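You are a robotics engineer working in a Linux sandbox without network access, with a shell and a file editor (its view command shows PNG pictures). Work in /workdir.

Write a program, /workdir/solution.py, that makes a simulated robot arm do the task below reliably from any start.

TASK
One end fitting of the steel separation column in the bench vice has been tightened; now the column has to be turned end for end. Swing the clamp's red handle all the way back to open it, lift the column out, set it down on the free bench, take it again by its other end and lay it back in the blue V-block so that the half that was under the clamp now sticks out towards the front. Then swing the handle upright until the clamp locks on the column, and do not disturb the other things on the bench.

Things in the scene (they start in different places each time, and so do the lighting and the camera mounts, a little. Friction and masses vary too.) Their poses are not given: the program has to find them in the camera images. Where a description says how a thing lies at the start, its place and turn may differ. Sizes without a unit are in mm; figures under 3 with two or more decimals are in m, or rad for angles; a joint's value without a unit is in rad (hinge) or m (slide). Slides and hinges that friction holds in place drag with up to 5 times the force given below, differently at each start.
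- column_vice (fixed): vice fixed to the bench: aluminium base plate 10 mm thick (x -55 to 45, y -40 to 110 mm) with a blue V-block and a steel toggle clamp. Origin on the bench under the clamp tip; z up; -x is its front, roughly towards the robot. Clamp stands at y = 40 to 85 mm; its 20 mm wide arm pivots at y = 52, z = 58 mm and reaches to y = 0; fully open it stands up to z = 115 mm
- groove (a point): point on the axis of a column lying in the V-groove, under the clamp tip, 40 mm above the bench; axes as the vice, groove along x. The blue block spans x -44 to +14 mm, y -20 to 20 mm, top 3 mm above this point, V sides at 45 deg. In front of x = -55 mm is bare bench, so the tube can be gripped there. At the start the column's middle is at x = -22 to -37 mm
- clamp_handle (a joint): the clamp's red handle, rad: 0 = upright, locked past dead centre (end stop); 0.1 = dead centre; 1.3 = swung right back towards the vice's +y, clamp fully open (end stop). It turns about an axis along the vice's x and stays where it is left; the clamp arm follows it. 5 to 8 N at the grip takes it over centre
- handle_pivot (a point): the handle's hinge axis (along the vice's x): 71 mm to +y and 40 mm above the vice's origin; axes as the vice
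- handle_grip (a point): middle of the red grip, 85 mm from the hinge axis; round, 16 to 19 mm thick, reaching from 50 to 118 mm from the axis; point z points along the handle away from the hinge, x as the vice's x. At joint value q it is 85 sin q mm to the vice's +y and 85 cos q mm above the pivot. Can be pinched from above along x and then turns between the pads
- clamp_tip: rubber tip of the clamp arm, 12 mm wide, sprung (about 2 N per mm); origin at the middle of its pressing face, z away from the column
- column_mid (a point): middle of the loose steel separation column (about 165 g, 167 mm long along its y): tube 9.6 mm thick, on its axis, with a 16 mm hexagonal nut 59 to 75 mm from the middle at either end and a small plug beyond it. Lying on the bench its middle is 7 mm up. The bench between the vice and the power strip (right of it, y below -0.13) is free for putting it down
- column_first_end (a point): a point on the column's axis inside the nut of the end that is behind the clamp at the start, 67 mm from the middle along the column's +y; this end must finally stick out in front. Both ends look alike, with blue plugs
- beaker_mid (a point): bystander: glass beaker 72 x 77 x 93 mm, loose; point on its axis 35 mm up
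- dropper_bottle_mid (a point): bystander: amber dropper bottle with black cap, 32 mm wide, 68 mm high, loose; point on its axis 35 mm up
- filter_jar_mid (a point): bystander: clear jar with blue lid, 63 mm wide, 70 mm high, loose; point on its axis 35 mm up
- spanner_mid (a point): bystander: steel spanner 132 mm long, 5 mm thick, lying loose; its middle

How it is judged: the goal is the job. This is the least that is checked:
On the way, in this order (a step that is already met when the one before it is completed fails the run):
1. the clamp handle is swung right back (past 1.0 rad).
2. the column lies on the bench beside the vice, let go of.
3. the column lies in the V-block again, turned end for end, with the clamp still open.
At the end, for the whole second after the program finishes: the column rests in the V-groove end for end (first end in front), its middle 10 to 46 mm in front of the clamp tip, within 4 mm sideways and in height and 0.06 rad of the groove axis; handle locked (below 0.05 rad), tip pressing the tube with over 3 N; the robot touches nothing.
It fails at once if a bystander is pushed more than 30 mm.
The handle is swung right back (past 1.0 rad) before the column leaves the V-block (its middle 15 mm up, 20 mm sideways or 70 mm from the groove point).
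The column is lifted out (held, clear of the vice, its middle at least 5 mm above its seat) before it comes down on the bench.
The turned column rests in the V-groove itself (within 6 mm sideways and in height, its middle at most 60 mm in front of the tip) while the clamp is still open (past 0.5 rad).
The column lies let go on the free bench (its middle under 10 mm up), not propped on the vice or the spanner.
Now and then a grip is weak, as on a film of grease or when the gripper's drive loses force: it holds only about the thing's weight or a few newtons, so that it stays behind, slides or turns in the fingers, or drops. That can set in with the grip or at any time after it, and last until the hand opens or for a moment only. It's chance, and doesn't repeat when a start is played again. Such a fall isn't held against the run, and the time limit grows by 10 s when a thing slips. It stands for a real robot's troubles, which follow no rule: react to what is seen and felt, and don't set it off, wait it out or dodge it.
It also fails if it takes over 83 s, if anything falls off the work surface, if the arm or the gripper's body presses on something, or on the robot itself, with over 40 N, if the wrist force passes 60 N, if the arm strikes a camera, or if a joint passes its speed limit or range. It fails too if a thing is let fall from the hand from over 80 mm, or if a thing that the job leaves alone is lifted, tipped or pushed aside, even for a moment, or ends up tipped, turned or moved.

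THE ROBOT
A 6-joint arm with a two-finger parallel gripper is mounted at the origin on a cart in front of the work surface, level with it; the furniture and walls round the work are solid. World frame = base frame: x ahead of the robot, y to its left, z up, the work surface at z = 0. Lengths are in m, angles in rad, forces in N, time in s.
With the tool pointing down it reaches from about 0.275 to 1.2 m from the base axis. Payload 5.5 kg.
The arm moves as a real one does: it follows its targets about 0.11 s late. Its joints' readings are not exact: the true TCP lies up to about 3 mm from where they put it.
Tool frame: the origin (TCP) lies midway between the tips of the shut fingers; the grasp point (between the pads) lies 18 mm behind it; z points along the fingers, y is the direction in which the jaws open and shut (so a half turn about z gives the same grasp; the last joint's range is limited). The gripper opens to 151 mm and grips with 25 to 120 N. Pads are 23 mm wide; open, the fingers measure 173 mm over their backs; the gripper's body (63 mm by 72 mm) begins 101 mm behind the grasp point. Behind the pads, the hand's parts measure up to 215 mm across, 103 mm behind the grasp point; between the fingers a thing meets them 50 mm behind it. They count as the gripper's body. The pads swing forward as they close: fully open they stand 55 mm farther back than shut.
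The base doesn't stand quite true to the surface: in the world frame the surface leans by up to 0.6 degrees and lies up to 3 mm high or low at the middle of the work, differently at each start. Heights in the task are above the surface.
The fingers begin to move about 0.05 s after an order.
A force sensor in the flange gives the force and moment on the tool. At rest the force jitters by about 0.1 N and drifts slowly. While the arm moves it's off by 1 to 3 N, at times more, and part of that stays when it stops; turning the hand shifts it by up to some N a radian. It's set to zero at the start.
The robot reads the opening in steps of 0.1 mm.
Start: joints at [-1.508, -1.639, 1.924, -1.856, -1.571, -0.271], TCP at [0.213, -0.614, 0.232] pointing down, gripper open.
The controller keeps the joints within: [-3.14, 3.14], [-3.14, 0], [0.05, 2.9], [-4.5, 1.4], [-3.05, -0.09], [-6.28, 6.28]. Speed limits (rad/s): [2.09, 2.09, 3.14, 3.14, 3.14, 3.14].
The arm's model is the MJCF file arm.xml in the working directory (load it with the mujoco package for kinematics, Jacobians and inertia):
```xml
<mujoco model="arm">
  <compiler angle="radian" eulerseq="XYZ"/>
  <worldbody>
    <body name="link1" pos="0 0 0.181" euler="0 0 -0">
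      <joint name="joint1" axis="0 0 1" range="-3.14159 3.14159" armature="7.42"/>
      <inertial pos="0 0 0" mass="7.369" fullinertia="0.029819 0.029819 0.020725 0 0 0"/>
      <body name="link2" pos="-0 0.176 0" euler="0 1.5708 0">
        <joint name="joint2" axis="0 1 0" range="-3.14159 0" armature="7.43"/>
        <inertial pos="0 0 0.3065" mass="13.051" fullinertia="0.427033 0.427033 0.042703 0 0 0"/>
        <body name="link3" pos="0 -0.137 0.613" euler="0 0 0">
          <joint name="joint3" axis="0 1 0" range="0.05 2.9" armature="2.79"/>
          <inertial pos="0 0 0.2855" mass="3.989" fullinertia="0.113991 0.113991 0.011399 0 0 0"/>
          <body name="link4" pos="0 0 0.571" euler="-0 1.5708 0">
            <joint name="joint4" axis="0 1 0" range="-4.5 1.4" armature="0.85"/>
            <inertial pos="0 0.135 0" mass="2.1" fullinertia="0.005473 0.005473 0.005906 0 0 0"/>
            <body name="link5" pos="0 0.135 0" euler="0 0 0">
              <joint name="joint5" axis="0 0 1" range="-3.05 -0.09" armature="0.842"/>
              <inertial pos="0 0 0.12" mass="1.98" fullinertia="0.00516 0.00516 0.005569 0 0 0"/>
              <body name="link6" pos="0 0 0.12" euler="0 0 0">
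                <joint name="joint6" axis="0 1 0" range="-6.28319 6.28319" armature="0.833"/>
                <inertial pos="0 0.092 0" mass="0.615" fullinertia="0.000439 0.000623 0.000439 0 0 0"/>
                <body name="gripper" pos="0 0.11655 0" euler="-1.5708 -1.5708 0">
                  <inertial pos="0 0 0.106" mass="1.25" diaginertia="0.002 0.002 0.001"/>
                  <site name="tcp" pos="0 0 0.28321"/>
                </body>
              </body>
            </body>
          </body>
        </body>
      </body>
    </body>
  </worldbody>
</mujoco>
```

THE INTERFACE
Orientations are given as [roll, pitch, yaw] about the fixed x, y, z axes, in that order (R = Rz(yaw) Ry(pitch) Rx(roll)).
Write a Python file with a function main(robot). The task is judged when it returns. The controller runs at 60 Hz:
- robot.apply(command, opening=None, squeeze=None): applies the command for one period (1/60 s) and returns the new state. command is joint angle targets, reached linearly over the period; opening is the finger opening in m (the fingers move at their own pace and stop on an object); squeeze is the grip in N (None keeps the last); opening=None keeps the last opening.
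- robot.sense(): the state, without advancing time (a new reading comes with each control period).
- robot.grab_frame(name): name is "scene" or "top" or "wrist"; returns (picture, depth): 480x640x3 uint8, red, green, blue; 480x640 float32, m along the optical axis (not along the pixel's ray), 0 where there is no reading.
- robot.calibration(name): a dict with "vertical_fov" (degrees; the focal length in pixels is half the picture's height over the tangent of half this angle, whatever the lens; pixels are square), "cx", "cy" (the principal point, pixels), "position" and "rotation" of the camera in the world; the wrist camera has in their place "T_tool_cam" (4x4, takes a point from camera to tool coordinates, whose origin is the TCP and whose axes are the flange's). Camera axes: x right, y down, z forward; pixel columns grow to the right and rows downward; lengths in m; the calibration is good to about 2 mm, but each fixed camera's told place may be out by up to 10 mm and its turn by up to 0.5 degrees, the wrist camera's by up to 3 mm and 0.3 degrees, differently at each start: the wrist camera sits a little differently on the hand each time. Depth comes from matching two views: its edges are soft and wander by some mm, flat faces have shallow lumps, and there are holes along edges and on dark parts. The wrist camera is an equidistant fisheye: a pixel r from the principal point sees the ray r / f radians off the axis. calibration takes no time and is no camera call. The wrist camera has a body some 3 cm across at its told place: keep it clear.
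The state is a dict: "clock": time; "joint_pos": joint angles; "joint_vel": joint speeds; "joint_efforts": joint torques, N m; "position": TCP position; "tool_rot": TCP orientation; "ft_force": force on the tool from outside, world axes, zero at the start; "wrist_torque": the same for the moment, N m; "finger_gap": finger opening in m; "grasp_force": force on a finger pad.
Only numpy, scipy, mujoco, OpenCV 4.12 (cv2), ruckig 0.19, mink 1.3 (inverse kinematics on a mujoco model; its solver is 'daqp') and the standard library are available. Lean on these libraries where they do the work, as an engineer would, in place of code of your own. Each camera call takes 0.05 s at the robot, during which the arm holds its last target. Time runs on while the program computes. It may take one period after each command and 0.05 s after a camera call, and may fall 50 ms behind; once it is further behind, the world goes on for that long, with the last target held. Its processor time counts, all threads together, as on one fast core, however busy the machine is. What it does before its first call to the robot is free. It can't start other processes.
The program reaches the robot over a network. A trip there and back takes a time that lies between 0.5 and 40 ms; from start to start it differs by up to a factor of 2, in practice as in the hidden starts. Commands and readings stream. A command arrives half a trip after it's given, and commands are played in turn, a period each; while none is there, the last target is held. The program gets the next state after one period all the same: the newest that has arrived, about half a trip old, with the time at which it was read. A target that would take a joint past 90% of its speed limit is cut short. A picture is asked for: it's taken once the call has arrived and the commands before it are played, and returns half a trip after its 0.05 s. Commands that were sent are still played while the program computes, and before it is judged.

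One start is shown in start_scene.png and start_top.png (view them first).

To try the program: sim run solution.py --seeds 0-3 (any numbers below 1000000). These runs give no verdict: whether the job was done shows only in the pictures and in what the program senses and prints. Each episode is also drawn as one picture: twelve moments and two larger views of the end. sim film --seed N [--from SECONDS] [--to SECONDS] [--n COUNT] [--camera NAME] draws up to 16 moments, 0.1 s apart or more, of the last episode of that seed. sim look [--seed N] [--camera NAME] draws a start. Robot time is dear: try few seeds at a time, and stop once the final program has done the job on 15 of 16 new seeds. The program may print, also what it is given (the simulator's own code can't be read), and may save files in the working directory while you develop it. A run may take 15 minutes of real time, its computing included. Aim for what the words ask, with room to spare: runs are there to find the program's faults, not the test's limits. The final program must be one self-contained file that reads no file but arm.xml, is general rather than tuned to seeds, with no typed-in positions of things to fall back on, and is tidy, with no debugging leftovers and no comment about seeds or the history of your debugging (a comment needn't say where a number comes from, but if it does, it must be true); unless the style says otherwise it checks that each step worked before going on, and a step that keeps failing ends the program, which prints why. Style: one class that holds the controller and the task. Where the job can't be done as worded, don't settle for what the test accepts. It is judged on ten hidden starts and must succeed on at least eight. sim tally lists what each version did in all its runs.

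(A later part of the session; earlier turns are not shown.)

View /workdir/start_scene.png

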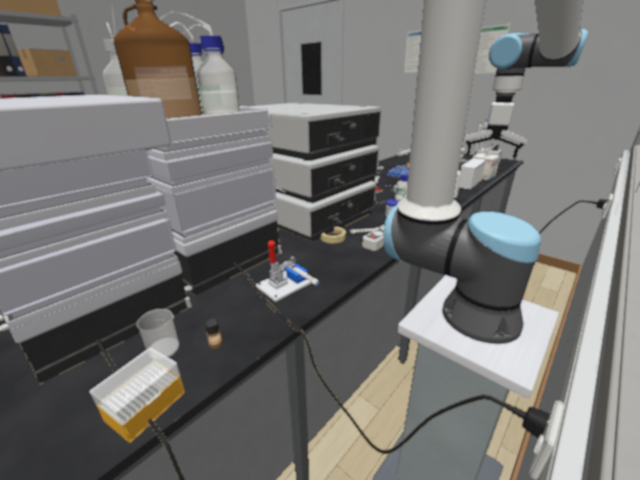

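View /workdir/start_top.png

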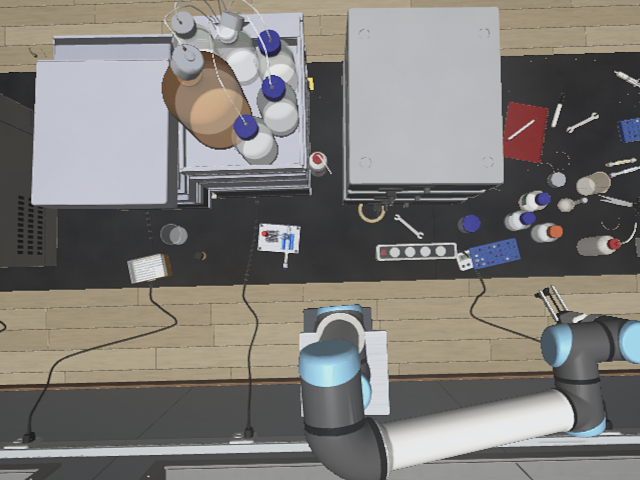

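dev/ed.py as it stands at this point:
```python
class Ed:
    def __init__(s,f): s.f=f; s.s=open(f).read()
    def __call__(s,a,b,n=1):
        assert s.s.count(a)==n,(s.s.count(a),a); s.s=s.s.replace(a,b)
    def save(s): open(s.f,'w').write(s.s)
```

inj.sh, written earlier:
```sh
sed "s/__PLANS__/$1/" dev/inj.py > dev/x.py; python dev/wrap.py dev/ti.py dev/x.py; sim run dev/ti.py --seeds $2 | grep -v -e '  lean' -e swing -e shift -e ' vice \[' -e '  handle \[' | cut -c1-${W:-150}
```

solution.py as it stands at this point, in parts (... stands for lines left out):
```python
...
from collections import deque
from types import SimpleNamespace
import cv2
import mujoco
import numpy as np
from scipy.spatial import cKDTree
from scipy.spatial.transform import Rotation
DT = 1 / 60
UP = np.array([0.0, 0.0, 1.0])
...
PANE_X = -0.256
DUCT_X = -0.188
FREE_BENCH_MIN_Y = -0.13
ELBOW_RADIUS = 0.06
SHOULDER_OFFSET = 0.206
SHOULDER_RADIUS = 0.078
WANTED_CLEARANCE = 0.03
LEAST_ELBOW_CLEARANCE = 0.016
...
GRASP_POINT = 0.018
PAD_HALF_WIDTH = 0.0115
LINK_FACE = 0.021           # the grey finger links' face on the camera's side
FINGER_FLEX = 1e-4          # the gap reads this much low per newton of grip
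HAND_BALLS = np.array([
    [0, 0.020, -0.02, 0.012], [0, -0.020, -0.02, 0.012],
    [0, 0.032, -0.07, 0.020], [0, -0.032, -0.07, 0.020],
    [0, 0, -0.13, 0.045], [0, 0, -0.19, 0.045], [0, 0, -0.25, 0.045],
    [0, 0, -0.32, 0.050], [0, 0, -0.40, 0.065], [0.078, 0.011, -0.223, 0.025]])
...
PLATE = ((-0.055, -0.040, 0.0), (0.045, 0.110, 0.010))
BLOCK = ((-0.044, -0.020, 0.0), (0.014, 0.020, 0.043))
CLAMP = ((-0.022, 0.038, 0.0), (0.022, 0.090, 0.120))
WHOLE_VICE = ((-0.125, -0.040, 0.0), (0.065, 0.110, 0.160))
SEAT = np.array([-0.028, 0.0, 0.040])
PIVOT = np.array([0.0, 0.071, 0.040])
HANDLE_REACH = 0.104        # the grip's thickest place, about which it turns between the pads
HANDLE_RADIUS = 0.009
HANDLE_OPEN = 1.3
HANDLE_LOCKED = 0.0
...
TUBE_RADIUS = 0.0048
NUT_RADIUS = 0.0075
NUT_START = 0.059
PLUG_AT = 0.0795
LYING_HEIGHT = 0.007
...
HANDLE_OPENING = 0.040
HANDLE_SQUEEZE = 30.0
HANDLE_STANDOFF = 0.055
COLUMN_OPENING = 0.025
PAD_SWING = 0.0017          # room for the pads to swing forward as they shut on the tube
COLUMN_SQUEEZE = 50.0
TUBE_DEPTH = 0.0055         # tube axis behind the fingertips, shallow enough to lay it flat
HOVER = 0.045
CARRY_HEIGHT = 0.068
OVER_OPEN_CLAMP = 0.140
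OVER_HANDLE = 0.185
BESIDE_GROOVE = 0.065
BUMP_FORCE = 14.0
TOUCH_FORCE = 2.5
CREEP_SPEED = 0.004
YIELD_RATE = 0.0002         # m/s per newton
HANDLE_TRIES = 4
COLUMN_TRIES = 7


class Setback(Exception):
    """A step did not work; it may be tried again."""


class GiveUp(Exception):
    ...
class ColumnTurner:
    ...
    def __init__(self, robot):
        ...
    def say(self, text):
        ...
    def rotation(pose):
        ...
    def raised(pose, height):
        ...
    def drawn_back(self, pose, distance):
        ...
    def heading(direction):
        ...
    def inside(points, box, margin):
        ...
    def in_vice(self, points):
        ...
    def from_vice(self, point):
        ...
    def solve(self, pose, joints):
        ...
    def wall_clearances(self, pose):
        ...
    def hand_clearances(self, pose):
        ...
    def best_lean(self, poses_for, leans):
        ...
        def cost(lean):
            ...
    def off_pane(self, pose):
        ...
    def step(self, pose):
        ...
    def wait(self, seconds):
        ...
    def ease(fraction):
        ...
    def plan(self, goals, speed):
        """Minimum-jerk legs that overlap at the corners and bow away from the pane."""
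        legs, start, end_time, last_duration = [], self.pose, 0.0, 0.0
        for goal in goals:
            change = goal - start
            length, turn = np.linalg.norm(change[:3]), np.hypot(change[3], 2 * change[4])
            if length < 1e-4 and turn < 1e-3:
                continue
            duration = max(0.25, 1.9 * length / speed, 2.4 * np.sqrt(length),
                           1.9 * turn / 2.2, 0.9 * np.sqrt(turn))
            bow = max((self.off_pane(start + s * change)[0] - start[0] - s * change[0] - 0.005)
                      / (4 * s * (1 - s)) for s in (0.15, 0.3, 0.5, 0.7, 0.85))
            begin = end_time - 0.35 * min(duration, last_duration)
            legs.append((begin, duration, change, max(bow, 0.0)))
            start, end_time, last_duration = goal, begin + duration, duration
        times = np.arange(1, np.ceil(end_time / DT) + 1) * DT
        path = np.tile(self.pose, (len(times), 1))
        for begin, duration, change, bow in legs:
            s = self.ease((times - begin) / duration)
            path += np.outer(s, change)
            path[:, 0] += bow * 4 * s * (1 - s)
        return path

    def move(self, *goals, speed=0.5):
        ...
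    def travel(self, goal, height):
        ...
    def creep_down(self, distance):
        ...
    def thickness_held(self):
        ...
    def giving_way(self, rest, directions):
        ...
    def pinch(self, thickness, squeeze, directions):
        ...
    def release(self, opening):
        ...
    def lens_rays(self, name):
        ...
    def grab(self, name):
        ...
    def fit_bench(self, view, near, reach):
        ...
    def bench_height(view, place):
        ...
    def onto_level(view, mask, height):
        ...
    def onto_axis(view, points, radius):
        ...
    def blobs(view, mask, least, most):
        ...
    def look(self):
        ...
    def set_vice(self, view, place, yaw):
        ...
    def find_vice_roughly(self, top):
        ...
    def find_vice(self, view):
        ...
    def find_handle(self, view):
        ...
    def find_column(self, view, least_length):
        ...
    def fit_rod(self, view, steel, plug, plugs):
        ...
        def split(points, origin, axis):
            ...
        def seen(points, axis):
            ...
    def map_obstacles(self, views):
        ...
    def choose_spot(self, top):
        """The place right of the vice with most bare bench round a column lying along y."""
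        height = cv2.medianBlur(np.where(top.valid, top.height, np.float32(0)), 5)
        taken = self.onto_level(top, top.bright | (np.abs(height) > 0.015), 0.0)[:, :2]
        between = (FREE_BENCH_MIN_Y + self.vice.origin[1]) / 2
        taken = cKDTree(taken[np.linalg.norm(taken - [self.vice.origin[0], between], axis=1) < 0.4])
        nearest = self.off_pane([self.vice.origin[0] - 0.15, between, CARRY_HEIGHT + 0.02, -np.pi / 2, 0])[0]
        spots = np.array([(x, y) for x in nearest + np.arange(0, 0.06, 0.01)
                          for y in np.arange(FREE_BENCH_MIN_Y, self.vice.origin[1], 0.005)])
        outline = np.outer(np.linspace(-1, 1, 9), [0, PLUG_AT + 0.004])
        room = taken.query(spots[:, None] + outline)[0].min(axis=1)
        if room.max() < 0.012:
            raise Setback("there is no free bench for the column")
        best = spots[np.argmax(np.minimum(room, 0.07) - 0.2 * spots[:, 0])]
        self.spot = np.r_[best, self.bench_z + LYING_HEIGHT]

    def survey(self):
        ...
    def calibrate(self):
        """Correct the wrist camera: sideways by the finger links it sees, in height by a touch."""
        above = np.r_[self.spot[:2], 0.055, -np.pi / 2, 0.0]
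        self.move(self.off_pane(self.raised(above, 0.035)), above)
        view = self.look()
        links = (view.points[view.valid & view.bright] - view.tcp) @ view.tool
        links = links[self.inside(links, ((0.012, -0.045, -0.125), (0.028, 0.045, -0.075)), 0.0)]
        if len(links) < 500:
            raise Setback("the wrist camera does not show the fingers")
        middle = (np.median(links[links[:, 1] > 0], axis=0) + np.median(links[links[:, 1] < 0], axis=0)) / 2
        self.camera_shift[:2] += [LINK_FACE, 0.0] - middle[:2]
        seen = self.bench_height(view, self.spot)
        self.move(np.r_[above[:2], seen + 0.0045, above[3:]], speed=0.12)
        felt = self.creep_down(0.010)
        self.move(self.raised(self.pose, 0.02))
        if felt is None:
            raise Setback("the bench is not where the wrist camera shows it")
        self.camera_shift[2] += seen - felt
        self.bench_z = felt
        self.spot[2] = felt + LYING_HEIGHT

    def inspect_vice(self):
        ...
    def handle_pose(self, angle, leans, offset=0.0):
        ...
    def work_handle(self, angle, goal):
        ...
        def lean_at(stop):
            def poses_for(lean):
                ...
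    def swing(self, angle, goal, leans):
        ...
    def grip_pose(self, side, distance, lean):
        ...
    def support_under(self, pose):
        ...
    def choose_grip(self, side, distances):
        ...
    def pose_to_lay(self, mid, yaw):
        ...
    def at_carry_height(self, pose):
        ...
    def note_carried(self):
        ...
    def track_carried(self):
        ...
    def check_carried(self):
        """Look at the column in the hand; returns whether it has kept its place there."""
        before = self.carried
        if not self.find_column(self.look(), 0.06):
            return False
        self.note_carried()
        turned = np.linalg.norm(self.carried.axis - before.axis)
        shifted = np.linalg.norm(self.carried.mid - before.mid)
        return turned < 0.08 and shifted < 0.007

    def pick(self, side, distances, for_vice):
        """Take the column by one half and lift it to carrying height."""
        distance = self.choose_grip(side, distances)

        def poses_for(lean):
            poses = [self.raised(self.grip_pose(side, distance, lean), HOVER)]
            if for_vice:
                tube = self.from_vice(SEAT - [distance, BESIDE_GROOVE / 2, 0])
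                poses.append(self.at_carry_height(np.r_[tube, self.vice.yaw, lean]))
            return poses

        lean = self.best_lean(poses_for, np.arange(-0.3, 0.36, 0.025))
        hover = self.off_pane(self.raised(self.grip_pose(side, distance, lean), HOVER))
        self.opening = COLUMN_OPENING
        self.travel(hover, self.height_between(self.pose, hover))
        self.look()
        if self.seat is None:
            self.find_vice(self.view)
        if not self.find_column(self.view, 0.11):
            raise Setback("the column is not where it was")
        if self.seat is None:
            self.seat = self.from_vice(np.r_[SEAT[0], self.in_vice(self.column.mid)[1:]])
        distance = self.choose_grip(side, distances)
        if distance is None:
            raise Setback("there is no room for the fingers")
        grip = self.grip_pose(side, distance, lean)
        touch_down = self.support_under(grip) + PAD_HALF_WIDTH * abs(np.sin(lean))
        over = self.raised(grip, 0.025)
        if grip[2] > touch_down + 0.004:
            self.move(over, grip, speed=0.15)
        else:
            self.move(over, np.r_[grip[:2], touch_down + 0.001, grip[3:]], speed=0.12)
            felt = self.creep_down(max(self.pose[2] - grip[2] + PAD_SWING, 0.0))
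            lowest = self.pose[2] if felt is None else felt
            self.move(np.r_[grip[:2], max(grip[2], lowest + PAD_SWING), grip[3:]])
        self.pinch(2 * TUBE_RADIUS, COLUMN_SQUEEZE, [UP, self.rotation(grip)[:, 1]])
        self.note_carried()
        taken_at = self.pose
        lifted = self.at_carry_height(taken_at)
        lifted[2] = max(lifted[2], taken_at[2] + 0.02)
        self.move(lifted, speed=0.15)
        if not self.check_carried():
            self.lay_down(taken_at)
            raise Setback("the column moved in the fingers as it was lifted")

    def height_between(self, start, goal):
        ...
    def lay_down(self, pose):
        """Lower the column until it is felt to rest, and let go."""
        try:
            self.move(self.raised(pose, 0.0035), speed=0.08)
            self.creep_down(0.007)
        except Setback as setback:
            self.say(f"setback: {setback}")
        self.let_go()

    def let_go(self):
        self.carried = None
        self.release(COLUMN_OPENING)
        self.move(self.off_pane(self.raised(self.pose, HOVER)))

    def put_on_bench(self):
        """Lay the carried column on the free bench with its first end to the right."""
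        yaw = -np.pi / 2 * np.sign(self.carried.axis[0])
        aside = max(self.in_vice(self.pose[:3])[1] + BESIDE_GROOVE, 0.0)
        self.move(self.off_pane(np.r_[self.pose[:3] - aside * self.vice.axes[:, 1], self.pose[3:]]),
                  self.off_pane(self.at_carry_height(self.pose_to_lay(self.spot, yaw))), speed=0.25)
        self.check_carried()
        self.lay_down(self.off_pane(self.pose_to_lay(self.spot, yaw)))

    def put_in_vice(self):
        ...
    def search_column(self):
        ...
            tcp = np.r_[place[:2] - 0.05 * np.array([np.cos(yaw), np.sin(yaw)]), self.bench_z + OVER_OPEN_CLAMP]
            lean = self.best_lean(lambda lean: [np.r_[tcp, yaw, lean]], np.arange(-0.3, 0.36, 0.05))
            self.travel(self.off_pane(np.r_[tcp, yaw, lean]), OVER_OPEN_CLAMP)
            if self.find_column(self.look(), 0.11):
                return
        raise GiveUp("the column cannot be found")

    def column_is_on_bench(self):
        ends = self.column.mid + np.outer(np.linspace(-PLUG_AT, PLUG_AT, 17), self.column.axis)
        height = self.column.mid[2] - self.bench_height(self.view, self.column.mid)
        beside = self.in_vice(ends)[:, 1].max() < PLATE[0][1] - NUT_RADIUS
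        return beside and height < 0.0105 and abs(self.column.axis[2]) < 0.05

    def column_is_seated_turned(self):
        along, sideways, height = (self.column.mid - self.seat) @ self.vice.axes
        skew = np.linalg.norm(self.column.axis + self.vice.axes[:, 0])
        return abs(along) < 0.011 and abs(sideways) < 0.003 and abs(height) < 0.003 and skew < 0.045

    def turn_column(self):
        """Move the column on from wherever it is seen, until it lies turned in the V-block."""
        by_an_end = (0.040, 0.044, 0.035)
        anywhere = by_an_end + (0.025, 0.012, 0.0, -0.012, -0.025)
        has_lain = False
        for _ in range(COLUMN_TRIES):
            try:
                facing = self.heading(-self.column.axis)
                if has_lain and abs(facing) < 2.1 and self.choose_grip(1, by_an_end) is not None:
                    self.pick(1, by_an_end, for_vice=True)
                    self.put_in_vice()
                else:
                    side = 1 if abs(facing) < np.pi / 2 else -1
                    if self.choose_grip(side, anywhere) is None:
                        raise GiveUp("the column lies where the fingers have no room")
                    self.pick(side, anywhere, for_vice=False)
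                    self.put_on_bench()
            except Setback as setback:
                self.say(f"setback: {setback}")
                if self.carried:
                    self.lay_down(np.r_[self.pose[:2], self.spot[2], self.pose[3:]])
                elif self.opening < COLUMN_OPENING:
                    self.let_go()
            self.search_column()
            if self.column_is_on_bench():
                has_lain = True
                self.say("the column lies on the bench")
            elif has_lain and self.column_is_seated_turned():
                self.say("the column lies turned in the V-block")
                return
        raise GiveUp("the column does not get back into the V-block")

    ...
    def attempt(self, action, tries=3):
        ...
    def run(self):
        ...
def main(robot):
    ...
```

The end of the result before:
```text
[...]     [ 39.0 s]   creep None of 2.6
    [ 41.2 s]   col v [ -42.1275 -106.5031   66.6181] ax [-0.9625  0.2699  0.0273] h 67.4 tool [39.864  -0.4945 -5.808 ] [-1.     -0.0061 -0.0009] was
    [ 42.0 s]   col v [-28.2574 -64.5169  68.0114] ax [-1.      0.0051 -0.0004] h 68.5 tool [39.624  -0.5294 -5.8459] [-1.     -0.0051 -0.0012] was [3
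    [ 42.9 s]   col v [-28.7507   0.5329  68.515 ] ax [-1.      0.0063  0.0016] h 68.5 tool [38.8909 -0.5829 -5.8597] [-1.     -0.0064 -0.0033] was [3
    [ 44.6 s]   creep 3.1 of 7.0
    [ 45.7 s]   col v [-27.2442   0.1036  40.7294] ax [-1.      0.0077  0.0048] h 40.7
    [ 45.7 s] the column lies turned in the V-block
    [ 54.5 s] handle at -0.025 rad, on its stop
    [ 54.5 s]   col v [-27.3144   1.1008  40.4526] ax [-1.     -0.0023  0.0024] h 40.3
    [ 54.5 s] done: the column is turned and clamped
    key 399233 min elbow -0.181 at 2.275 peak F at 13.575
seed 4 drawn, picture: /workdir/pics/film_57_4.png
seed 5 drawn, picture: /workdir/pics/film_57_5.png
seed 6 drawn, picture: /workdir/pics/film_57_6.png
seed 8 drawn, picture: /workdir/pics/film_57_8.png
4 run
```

```bash
cd /workdir; python - <<'E'
import sys; sys.path.insert(0,'dev')
from ed import Ed
rep=Ed('solution.py')
rep("COLUMN_TRIES = 7","COLUMN_TRIES = 10")
rep("HOVER = 0.045\n","""GRIPS_BY_AN_END = (0.040, 0.044, 0.035)     # distances from the column's middle, best first
GRIPS_ANYWHERE = GRIPS_BY_AN_END + (0.025, 0.012, 0.0, 0.062, 0.068, 0.074)
HOVER = 0.045
""")
rep("1.9 * turn / 2.2","1.9 * turn / 2.1")
rep("seen + 0.0045","seen + 0.006"); rep("self.creep_down(0.010)","self.creep_down(0.012)")
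rep("self.raised(pose, 0.0035)","self.raised(pose, 0.0045)"); rep("self.creep_down(0.007)","self.creep_down(0.008)")
rep("np.minimum(room, 0.07) - 0.2 * spots[:, 0])]","np.minimum(room, 0.07) + spots @ [-0.2, 0.1])]")
rep('''"""The place right of the vice with most bare bench round a column lying along y."""''','''"""A place close by on the vice's right, with bare bench round a column lying along y."""''')
rep("self.pinch(2 * TUBE_RADIUS, COLUMN_SQUEEZE,","radius = NUT_RADIUS if distance + PAD_HALF_WIDTH > NUT_START else TUBE_RADIUS\n        self.pinch(2 * radius, COLUMN_SQUEEZE,")
rep('''        self.note_carried()
        turned =''','''        self.note_carried()
        if np.linalg.norm(np.cross(self.carried.mid, self.carried.axis)) > 0.025:
            self.carried = None
            raise Setback("the column has left the fingers")
        turned =''')
rep('''        """Lay the carried column on the free bench with its first end to the right."""
        yaw = -np.pi / 2 * np.sign(self.carried.axis[0])
''','''        """Lay the carried column on the free bench, its far end pointing away from the vice."""
        yaw = -np.pi / 2 if self.pose[3] < 0.75 * np.pi else 1.5 * np.pi
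''')
rep('''    def put_on_bench(self):''','''    def put_down_here(self):
        over_vice = self.inside(self.in_vice(self.pose[:3]) * [1, 1, 0], PLATE, 0.02)
        floor = self.bench_z + (BLOCK[1][2] if over_vice else 0.0)
        self.lay_down(np.r_[self.pose[:2], min(floor + 0.005, self.pose[2]), self.pose[3:]])

    def put_on_bench(self):''')
a=rep.s.index("    def column_is_on_bench"); b=rep.s.index("    def column_is_seated_turned")
rep.s=rep.s[:a]+'''    def column_is_on_free_bench(self):
        axis = self.column.mid + np.outer(np.linspace(-PLUG_AT, PLUG_AT, 17), self.column.axis)
        off_vice = not self.inside(self.in_vice(axis), PLATE, NUT_RADIUS).any()
        near_spot = np.linalg.norm(self.column.mid - self.spot) < 0.05
        height = self.column.mid[2] - self.bench_height(self.view, self.column.mid)
        return off_vice and near_spot and height < 0.01 and abs(self.column.axis[2]) < 0.05

'''+rep.s[b:]
a=rep.s.index("    def turn_column"); b=rep.s.index("            self.search_column()")
rep.s=rep.s[:a]+'''    def move_column(self, has_lain):
        """Take the column to the V-block if it is ready for that, else to the free bench."""
        facing = abs(self.heading(-self.column.axis))
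        if has_lain and facing < 2.1 and self.choose_grip(1, GRIPS_BY_AN_END) is not None:
            self.pick(1, GRIPS_BY_AN_END, for_vice=True)
            self.put_in_vice()
            return
        for side in (1, -1) if facing < np.pi / 2 else (-1, 1):
            if self.choose_grip(side, GRIPS_ANYWHERE) is not None:
                self.pick(side, GRIPS_ANYWHERE, for_vice=False)
                self.put_on_bench()
                return
        raise Setback("the column lies where the fingers have no room")

    def turn_column(self):
        """Move the column on from wherever it is seen, until it lies turned in the V-block."""
        has_lain = False
        for _ in range(COLUMN_TRIES):
            try:
                self.move_column(has_lain)
            except Setback as setback:
                self.say(f"setback: {setback}")
                if self.carried:
                    self.put_down_here()
                elif self.opening < COLUMN_OPENING:
                    self.let_go()
'''+rep.s[b:]
rep("self.column_is_on_bench()","self.column_is_on_free_bench()")
rep("lies on the bench\"","lies on the free bench\"")
rep.save()
E
# 5:393566 9:403902 10:418946 14:386126
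W=135 bash dev/inj.sh "{393566:[('put_on_bench',1,0.35,0.4,0.014)],403902:[('put_on_bench',1,0.27,0.4,0.014)],418946:[('put_in_vice',1,2.55,99,0.00935)],386126:[('put_on_bench',1,0.1,99,0.00935),('pinch',5,1.2,99,0.0187)]}" 5,9,10,14
```

```text
seed 5: ran (63.13 s, 1.27 s of it while the program computed)
  peaks (forces smoothed over 0.04 s; joint_speed as a share of its limit): {'wrist_N': 19.02, 'joint_speed': 0.77}
  printed:
    [  5.7 s]   creep 3.0 of 12.0
    [  8.3 s]   col v [-26.3623  -0.5415  40.4864] ax [ 0.9999  0.0081 -0.0083] h 40.5
    [  8.3 s] vice at [0.456 0.326 0.002], turned -0.31 rad
    [ 15.0 s] handle at 1.281 rad, on its stop
    [ 17.5 s]   col v [-26.7927   0.2225  40.8112] ax [ 1.     -0.0019 -0.0045] h 40.8
    [ 19.7 s]   col v [-26.8776   0.6438  65.6848] ax [ 0.9997 -0.0103 -0.02  ] h 65.7 tool [39.8288 -0.2761 -6.1236] [ 0.9999  0.0083 
    [ 20.1 s]   INJECT ('put_on_bench', 1, 0.35, 0.4, 0.014)
    [ 20.6 s] setback: the column slid out of the fingers
    [ 21.8 s]   col v [ -8.0293 -50.7914   5.9751] ax [ 1.      0.005  -0.0053] h 6.6
    [ 23.1 s]   col v [ -9.3778 -50.617    6.5792] ax [ 1.     -0.0005 -0.007 ] h 6.9
    [ 25.2 s]   creep None of 2.2
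    [ 26.3 s] setback: the elbow would come too near the pane
    [ 27.9 s]   creep 4.4 of 8.0
    [ 29.0 s]   col v [ -9.0055 -50.9445   6.7573] ax [ 1.     -0.0024 -0.0044] h 6.9
    [ 30.4 s]   col v [ -8.9034 -51.3202   6.6914] ax [ 1.     -0.0024 -0.0036] h 6.9
    [ 32.2 s]   creep None of 3.5
    [ 34.4 s]   col v [ -8.1558 -51.1828  63.9428] ax [ 0.9992 -0.009  -0.04  ] h 64.1 tool [62.5596  0.1846 -7.824 ] [ 0.9992  0.0064 
    [ 36.0 s]   col v [  61.6909 -189.7783   66.8648] ax [ 0.2913 -0.9566  0.0062] h 67.6 tool [62.3711  0.1671 -7.7742] [ 0.9992  0.00
    [ 38.5 s]   creep 3.2 of 8.0
    [ 39.5 s]   col v [  61.3421 -190.0437    6.021 ] ax [ 0.2954 -0.9554 -0.0016] h 6.9
    [ 39.5 s] the column lies on the free bench
    [ 43.2 s]   col v [  62.346  -190.7222    5.7418] ax [ 0.2956 -0.9553  0.0054] h 6.8
    [ 44.9 s]   creep None of 3.6
    [ 47.1 s]   col v [  61.7552 -192.034    66.651 ] ax [ 0.2822 -0.9591  0.0218] h 67.7 tool [38.5249 -1.1124 -8.0622] [-0.9982 -0.01
    [ 49.1 s]   col v [-12.658  -59.6048  66.7349] ax [-0.9999  0.0136  0.0035] h 67.0 tool [40.2801 -0.805  -8.2022] [-0.9982 -0.0136 
    [ 50.0 s]   col v [-28.2261   1.2325  66.2911] ax [-0.9999  0.0139  0.003 ] h 66.3 tool [39.9765 -0.8468 -8.0678] [-0.9982 -0.0139 
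    [ 52.0 s]   creep 4.6 of 8.0
    [ 53.2 s]   col v [-27.2659   0.2047  40.3319] ax [-1.      0.0017  0.003 ] h 40.4
    [ 53.2 s] the column lies turned in the V-block
    [ 61.8 s] handle at -0.030 rad, on its stop
    [ 61.8 s]   col v [-28.6151   0.7128  39.6762] ax [-1.      0.0032  0.0058] h 39.9
    [ 61.8 s] done: the column is turned and clamped
    key 393566 min elbow -0.18 at 2.4833 peak F at 26.15
seed 9: ran (60.85 s, 0.82 s of it while the program computed)
  peaks (forces smoothed over 0.04 s; joint_speed as a share of its limit): {'wrist_N': 20.53, 'joint_speed': 0.79}
  printed:
    [  5.9 s]   creep 6.1 of 12.0
    [  8.3 s]   col v [-25.9411  -0.193   40.2874] ax [ 1.     -0.0038 -0.0069] h 40.3
    [  8.3 s] vice at [0.55  0.131 0.001], turned 0.15 rad
    [ 15.0 s] handle at 1.284 rad, on its stop
    [ 17.4 s]   col v [-27.3915   0.5147  40.7076] ax [ 1.     -0.0039 -0.0036] h 40.7
    [ 19.7 s]   col v [-27.4921   0.6917  67.666 ] ax [ 0.9998 -0.0066 -0.0203] h 67.7 tool [39.9479 -0.3941 -4.5737] [0.9998 0.0028 0.
    [ 20.0 s]   INJECT ('put_on_bench', 1, 0.27, 0.4, 0.014)
    [ 20.5 s] setback: the column slid out of the fingers
    [ 21.7 s]   col v [-33.0683 -79.5326   6.1171] ax [ 0.9813 -0.1925 -0.0041] h 6.5
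    [ 22.8 s]   col v [-33.3171 -79.284    6.0936] ax [ 0.9817 -0.1901 -0.006 ] h 6.6
    [ 24.3 s]   creep None of 2.9
    [ 26.5 s]   col v [-33.3412 -79.4926  66.8658] ax [ 0.9812 -0.1921 -0.02  ] h 67.4 tool [40.0341 -0.291  -4.4311] [0.9998 0.0022 0.
    [ 28.2 s]   col v [-119.6463 -119.2792   67.1293] ax [-0.1606 -0.987  -0.0081] h 67.3 tool [39.6055 -0.0953 -4.3738] [0.9998 0.0041
    [ 31.0 s]   creep 4.4 of 8.0
    [ 32.1 s]   col v [-119.723  -119.6743    6.4878] ax [-0.1565 -0.9877  0.0013] h 6.7
    [ 32.1 s] the column lies on the free bench
    [ 35.7 s]   col v [-119.5109 -120.0177    6.0631] ax [-0.1569 -0.9876  0.0006] h 6.7
    [ 37.3 s]   creep None of 2.9
    [ 38.8 s] setback: the column slid out of the fingers
    [ 40.0 s]   col v [-119.718  -119.6248    5.9655] ax [-0.1577 -0.9875  0.0023] h 6.5
    [ 40.0 s] the column lies on the free bench
    [ 40.9 s]   col v [-119.7472 -119.8768    6.0413] ax [-0.1588 -0.9873  0.0025] h 6.7
    [ 42.4 s]   creep None of 2.8
    [ 44.6 s]   col v [-120.3638 -119.7937   66.2136] ax [-0.162  -0.9867  0.014 ] h 66.8 tool [40.4788 -0.4572 -4.2673] [-0.9997 -0.00
    [ 46.2 s]   col v [-28.7844 -64.3801  67.5809] ax [-1.      0.0042  0.0013] h 68.0 tool [39.7416 -0.3219 -4.1311] [-0.9997 -0.0042 
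    [ 47.1 s]   col v [-28.2251   0.6136  68.222 ] ax [-1.      0.0047 -0.0035] h 68.3 tool [39.5681 -0.3208 -4.1281] [-0.9997 -0.0047 
    [ 49.3 s]   creep 5.3 of 8.0
    [ 50.5 s]   col v [-27.6789   0.5934  39.9913] ax [-1.      0.001   0.0022] h 40.0
    [ 50.5 s] the column lies turned in the V-block
    [ 59.5 s] handle at 0.001 rad, on its stop
    [ 59.5 s]   col v [-28.0962   0.3605  40.172 ] ax [-1.      0.0007  0.0065] h 39.6
    [ 59.5 s] done: the column is turned and clamped
    key 403902 min elbow -0.182 at 2.175 peak F at 25.3
seed 10: ran (67.93 s, 0.97 s of it while the program computed)
  peaks (forces smoothed over 0.04 s; joint_speed as a share of its limit): {'wrist_N': 17.28, 'joint_speed': 0.77}
  printed:
    [  5.4 s]   creep 3.7 of 12.0
    [  8.0 s]   col v [-28.7939   0.0408  40.3131] ax [ 1.     -0.0001 -0.0056] h 40.3
    [  8.0 s] vice at [0.475 0.214 0.004], turned -0.23 rad
    [ 14.5 s] handle at 1.286 rad, on its stop
    [ 16.9 s]   col v [-30.6928   0.3579  40.6765] ax [ 1.     -0.0065 -0.0061] h 40.7
    [ 19.1 s]   col v [-30.8992   1.2082  66.3878] ax [ 0.9996 -0.0163 -0.0225] h 66.5 tool [39.7291 -0.9152 -8.7802] [ 0.9972  0.0099 
    [ 21.1 s]   col v [  24.1421 -182.9556   67.6873] ax [ 0.2037 -0.979   0.0054] h 68.2 tool [39.6803 -0.7681 -8.769 ] [ 0.9968  0.01
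    [ 23.5 s]   creep 2.6 of 8.0
    [ 24.6 s]   col v [  24.1454 -183.4366    6.7062] ax [ 0.2137 -0.9769 -0.0028] h 7.3
    [ 24.6 s] the column lies on the free bench
    [ 28.2 s]   col v [  23.9685 -185.1102    6.7672] ax [ 0.2155 -0.9765  0.0083] h 7.4
    [ 29.9 s]   creep None of 3.2
    [ 32.1 s]   col v [  22.5777 -185.2693   66.5593] ax [ 0.2058 -0.9782  0.0288] h 67.2 tool [39.9462 -1.1285 -8.688 ] [-0.9973 -0.00
    [ 34.0 s]   col v [-12.9945 -60.5635  67.5112] ax [-1.      0.0088 -0.0002] h 67.7 tool [40.4085 -0.8448 -8.7496] [-0.9975 -0.0088 
    [ 34.6 s]   INJECT ('put_in_vice', 1, 2.55, 99, 0.00935)
    [ 34.9 s]   col v [-28.328    0.654   53.0728] ax [-0.955   0.0153  0.2961] h 53.1 tool [41.1259 -0.287   5.6928] [-0.9727 -0.015  
    [ 34.9 s] setback: the column moved in the fingers on the way
    [ 37.0 s]   col v [  27.446  -178.9724   40.115 ] ax [-0.2635  0.853   0.4504] h 40.1 tool [31.984  -4.78   30.0122] [-0.7605  0.07
    [ 40.1 s]   creep None of 8.0
    [ 41.1 s]   col v [  24.0912 -183.8444    6.8995] ax [-0.2807  0.9598 -0.0049] h 6.7
    [ 41.1 s] the column lies on the free bench
    [ 42.9 s]   col v [  22.4831 -183.6425    6.3003] ax [-0.2793  0.9602  0.003 ] h 6.9
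    [ 44.7 s]   creep None of 3.7
    [ 46.2 s] setback: the column slid out of the fingers
    [ 47.4 s]   col v [  22.0418 -183.5125    6.1537] ax [-0.281   0.9597  0.0014] h 6.7
    [ 47.4 s] the column lies on the free bench
    [ 48.3 s]   col v [  22.0365 -183.4715    6.2259] ax [-0.282   0.9594  0.0006] h 6.8
    [ 50.1 s]   creep None of 3.9
    [ 52.3 s]   col v [  21.5391 -182.6146   66.9342] ax [-0.2801  0.9597  0.0214] h 67.5 tool [38.9757 -0.094  -8.9722] [-0.997  -0.00
    [ 53.8 s]   col v [-15.0327 -61.6156  67.6257] ax [-1.      0.0021 -0.003 ] h 67.8 tool [39.5307 -0.2604 -8.991 ] [-0.997  -0.0021 
    [ 54.8 s]   col v [-27.9662   0.6064  67.4698] ax [-1.      0.0016 -0.0012] h 67.5 tool [39.6438 -0.2289 -8.9337] [-0.9971 -0.0016 
    [ 56.7 s]   creep 4.2 of 8.0
    [ 57.9 s]   col v [-28.4604   0.0241  40.3131] ax [-1.      0.0039  0.0071] h 40.3
    [ 57.9 s] the column lies turned in the V-block
    [ 66.5 s] handle at -0.030 rad, on its stop
    [ 66.5 s]   col v [-26.9971   0.206   40.0468] ax [-1.      0.0046 -0.0036] h 39.9
    [ 66.5 s] done: the column is turned and clamped
    key 418946 min elbow -0.182 at 2.225 peak F at 13.3
seed 14: ran (49.78 s, 0.58 s of it while the program computed)
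  peaks (forces smoothed over 0.04 s; joint_speed as a share of its limit): {'wrist_N': 18.06, 'joint_speed': 0.74}
  printed:
    [  6.2 s]   creep 6.4 of 12.0
    [  8.8 s]   col v [-27.0942  -0.9055  40.082 ] ax [ 1.     -0.0023  0.0011] h 40.1
    [  8.8 s] vice at [0.443 0.245 0.002], turned 0.20 rad
    [ 15.6 s] handle at 1.291 rad, on its stop
    [ 18.0 s]   col v [-28.6963   0.2447  40.802 ] ax [ 0.9999  0.0027 -0.0096] h 40.8
    [ 20.3 s]   col v [-28.7012   0.6375  68.1706] ax [ 0.9996 -0.0044 -0.0288] h 68.3 tool [ 39.2769  -0.6718 -11.8244] [ 0.9881  0.00
    [ 20.4 s]   INJECT ('put_on_bench', 1, 0.1, 99, 0.00935)
    [ 22.6 s]   col v [ -14.4417 -182.2083   41.0067] ax [-0.1051 -0.8697 -0.4822] h 42.0 tool [40.7875 -4.8455 14.4394] [ 0.9393 -0.07
    [ 25.0 s]   creep 3.3 of 8.0
    [ 26.1 s]   col v [ -15.5411 -184.8431    7.084 ] ax [-0.1521 -0.9884  0.0042] h 7.3
    [ 26.1 s] the column lies on the free bench
    [ 29.9 s]   col v [ -16.7285 -185.5634    6.51  ] ax [-0.1544 -0.988   0.0072] h 7.4
    [ 31.7 s]   creep None of 3.9
    [ 33.9 s]   col v [ -17.4327 -186.1747   65.82  ] ax [-0.1624 -0.9863  0.0305] h 66.7 tool [ 39.4822  -1.0279 -10.3076] [-0.9937 -0
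    [ 35.5 s]   col v [-25.4871 -64.7127  68.4996] ax [-1.      0.0066  0.0069] h 68.8 tool [ 39.5945  -0.7486 -10.2424] [-0.9936 -0.00
    [ 36.4 s]   col v [-23.1982  -0.2858  69.043 ] ax [-0.9999  0.0082  0.0098] h 69.0 tool [ 39.2485  -0.7396 -10.2081] [-0.9938 -0.00
    [ 38.4 s]   creep 4.1 of 8.0
    [ 39.5 s]   col v [-27.9473   0.3227  40.6983] ax [-1.     -0.0032  0.0082] h 40.7
    [ 39.5 s] the column lies turned in the V-block
    [ 48.4 s] handle at -0.002 rad, on its stop
    [ 48.4 s]   col v [-25.1166   0.2619  41.1674] ax [-1.      0.001  -0.0019] h 40.3
    [ 48.4 s] done: the column is turned and clamped
    key 386126 min elbow -0.181 at 2.3833 peak F at 45.125
seed 5 drawn, picture: /workdir/pics/film_61_5.png
seed 9 drawn, picture: /workdir/pics/film_61_9.png
seed 10 drawn, picture: /workdir/pics/film_61_10.png
seed 14 drawn, picture: /workdir/pics/film_61_14.png
4 run
```

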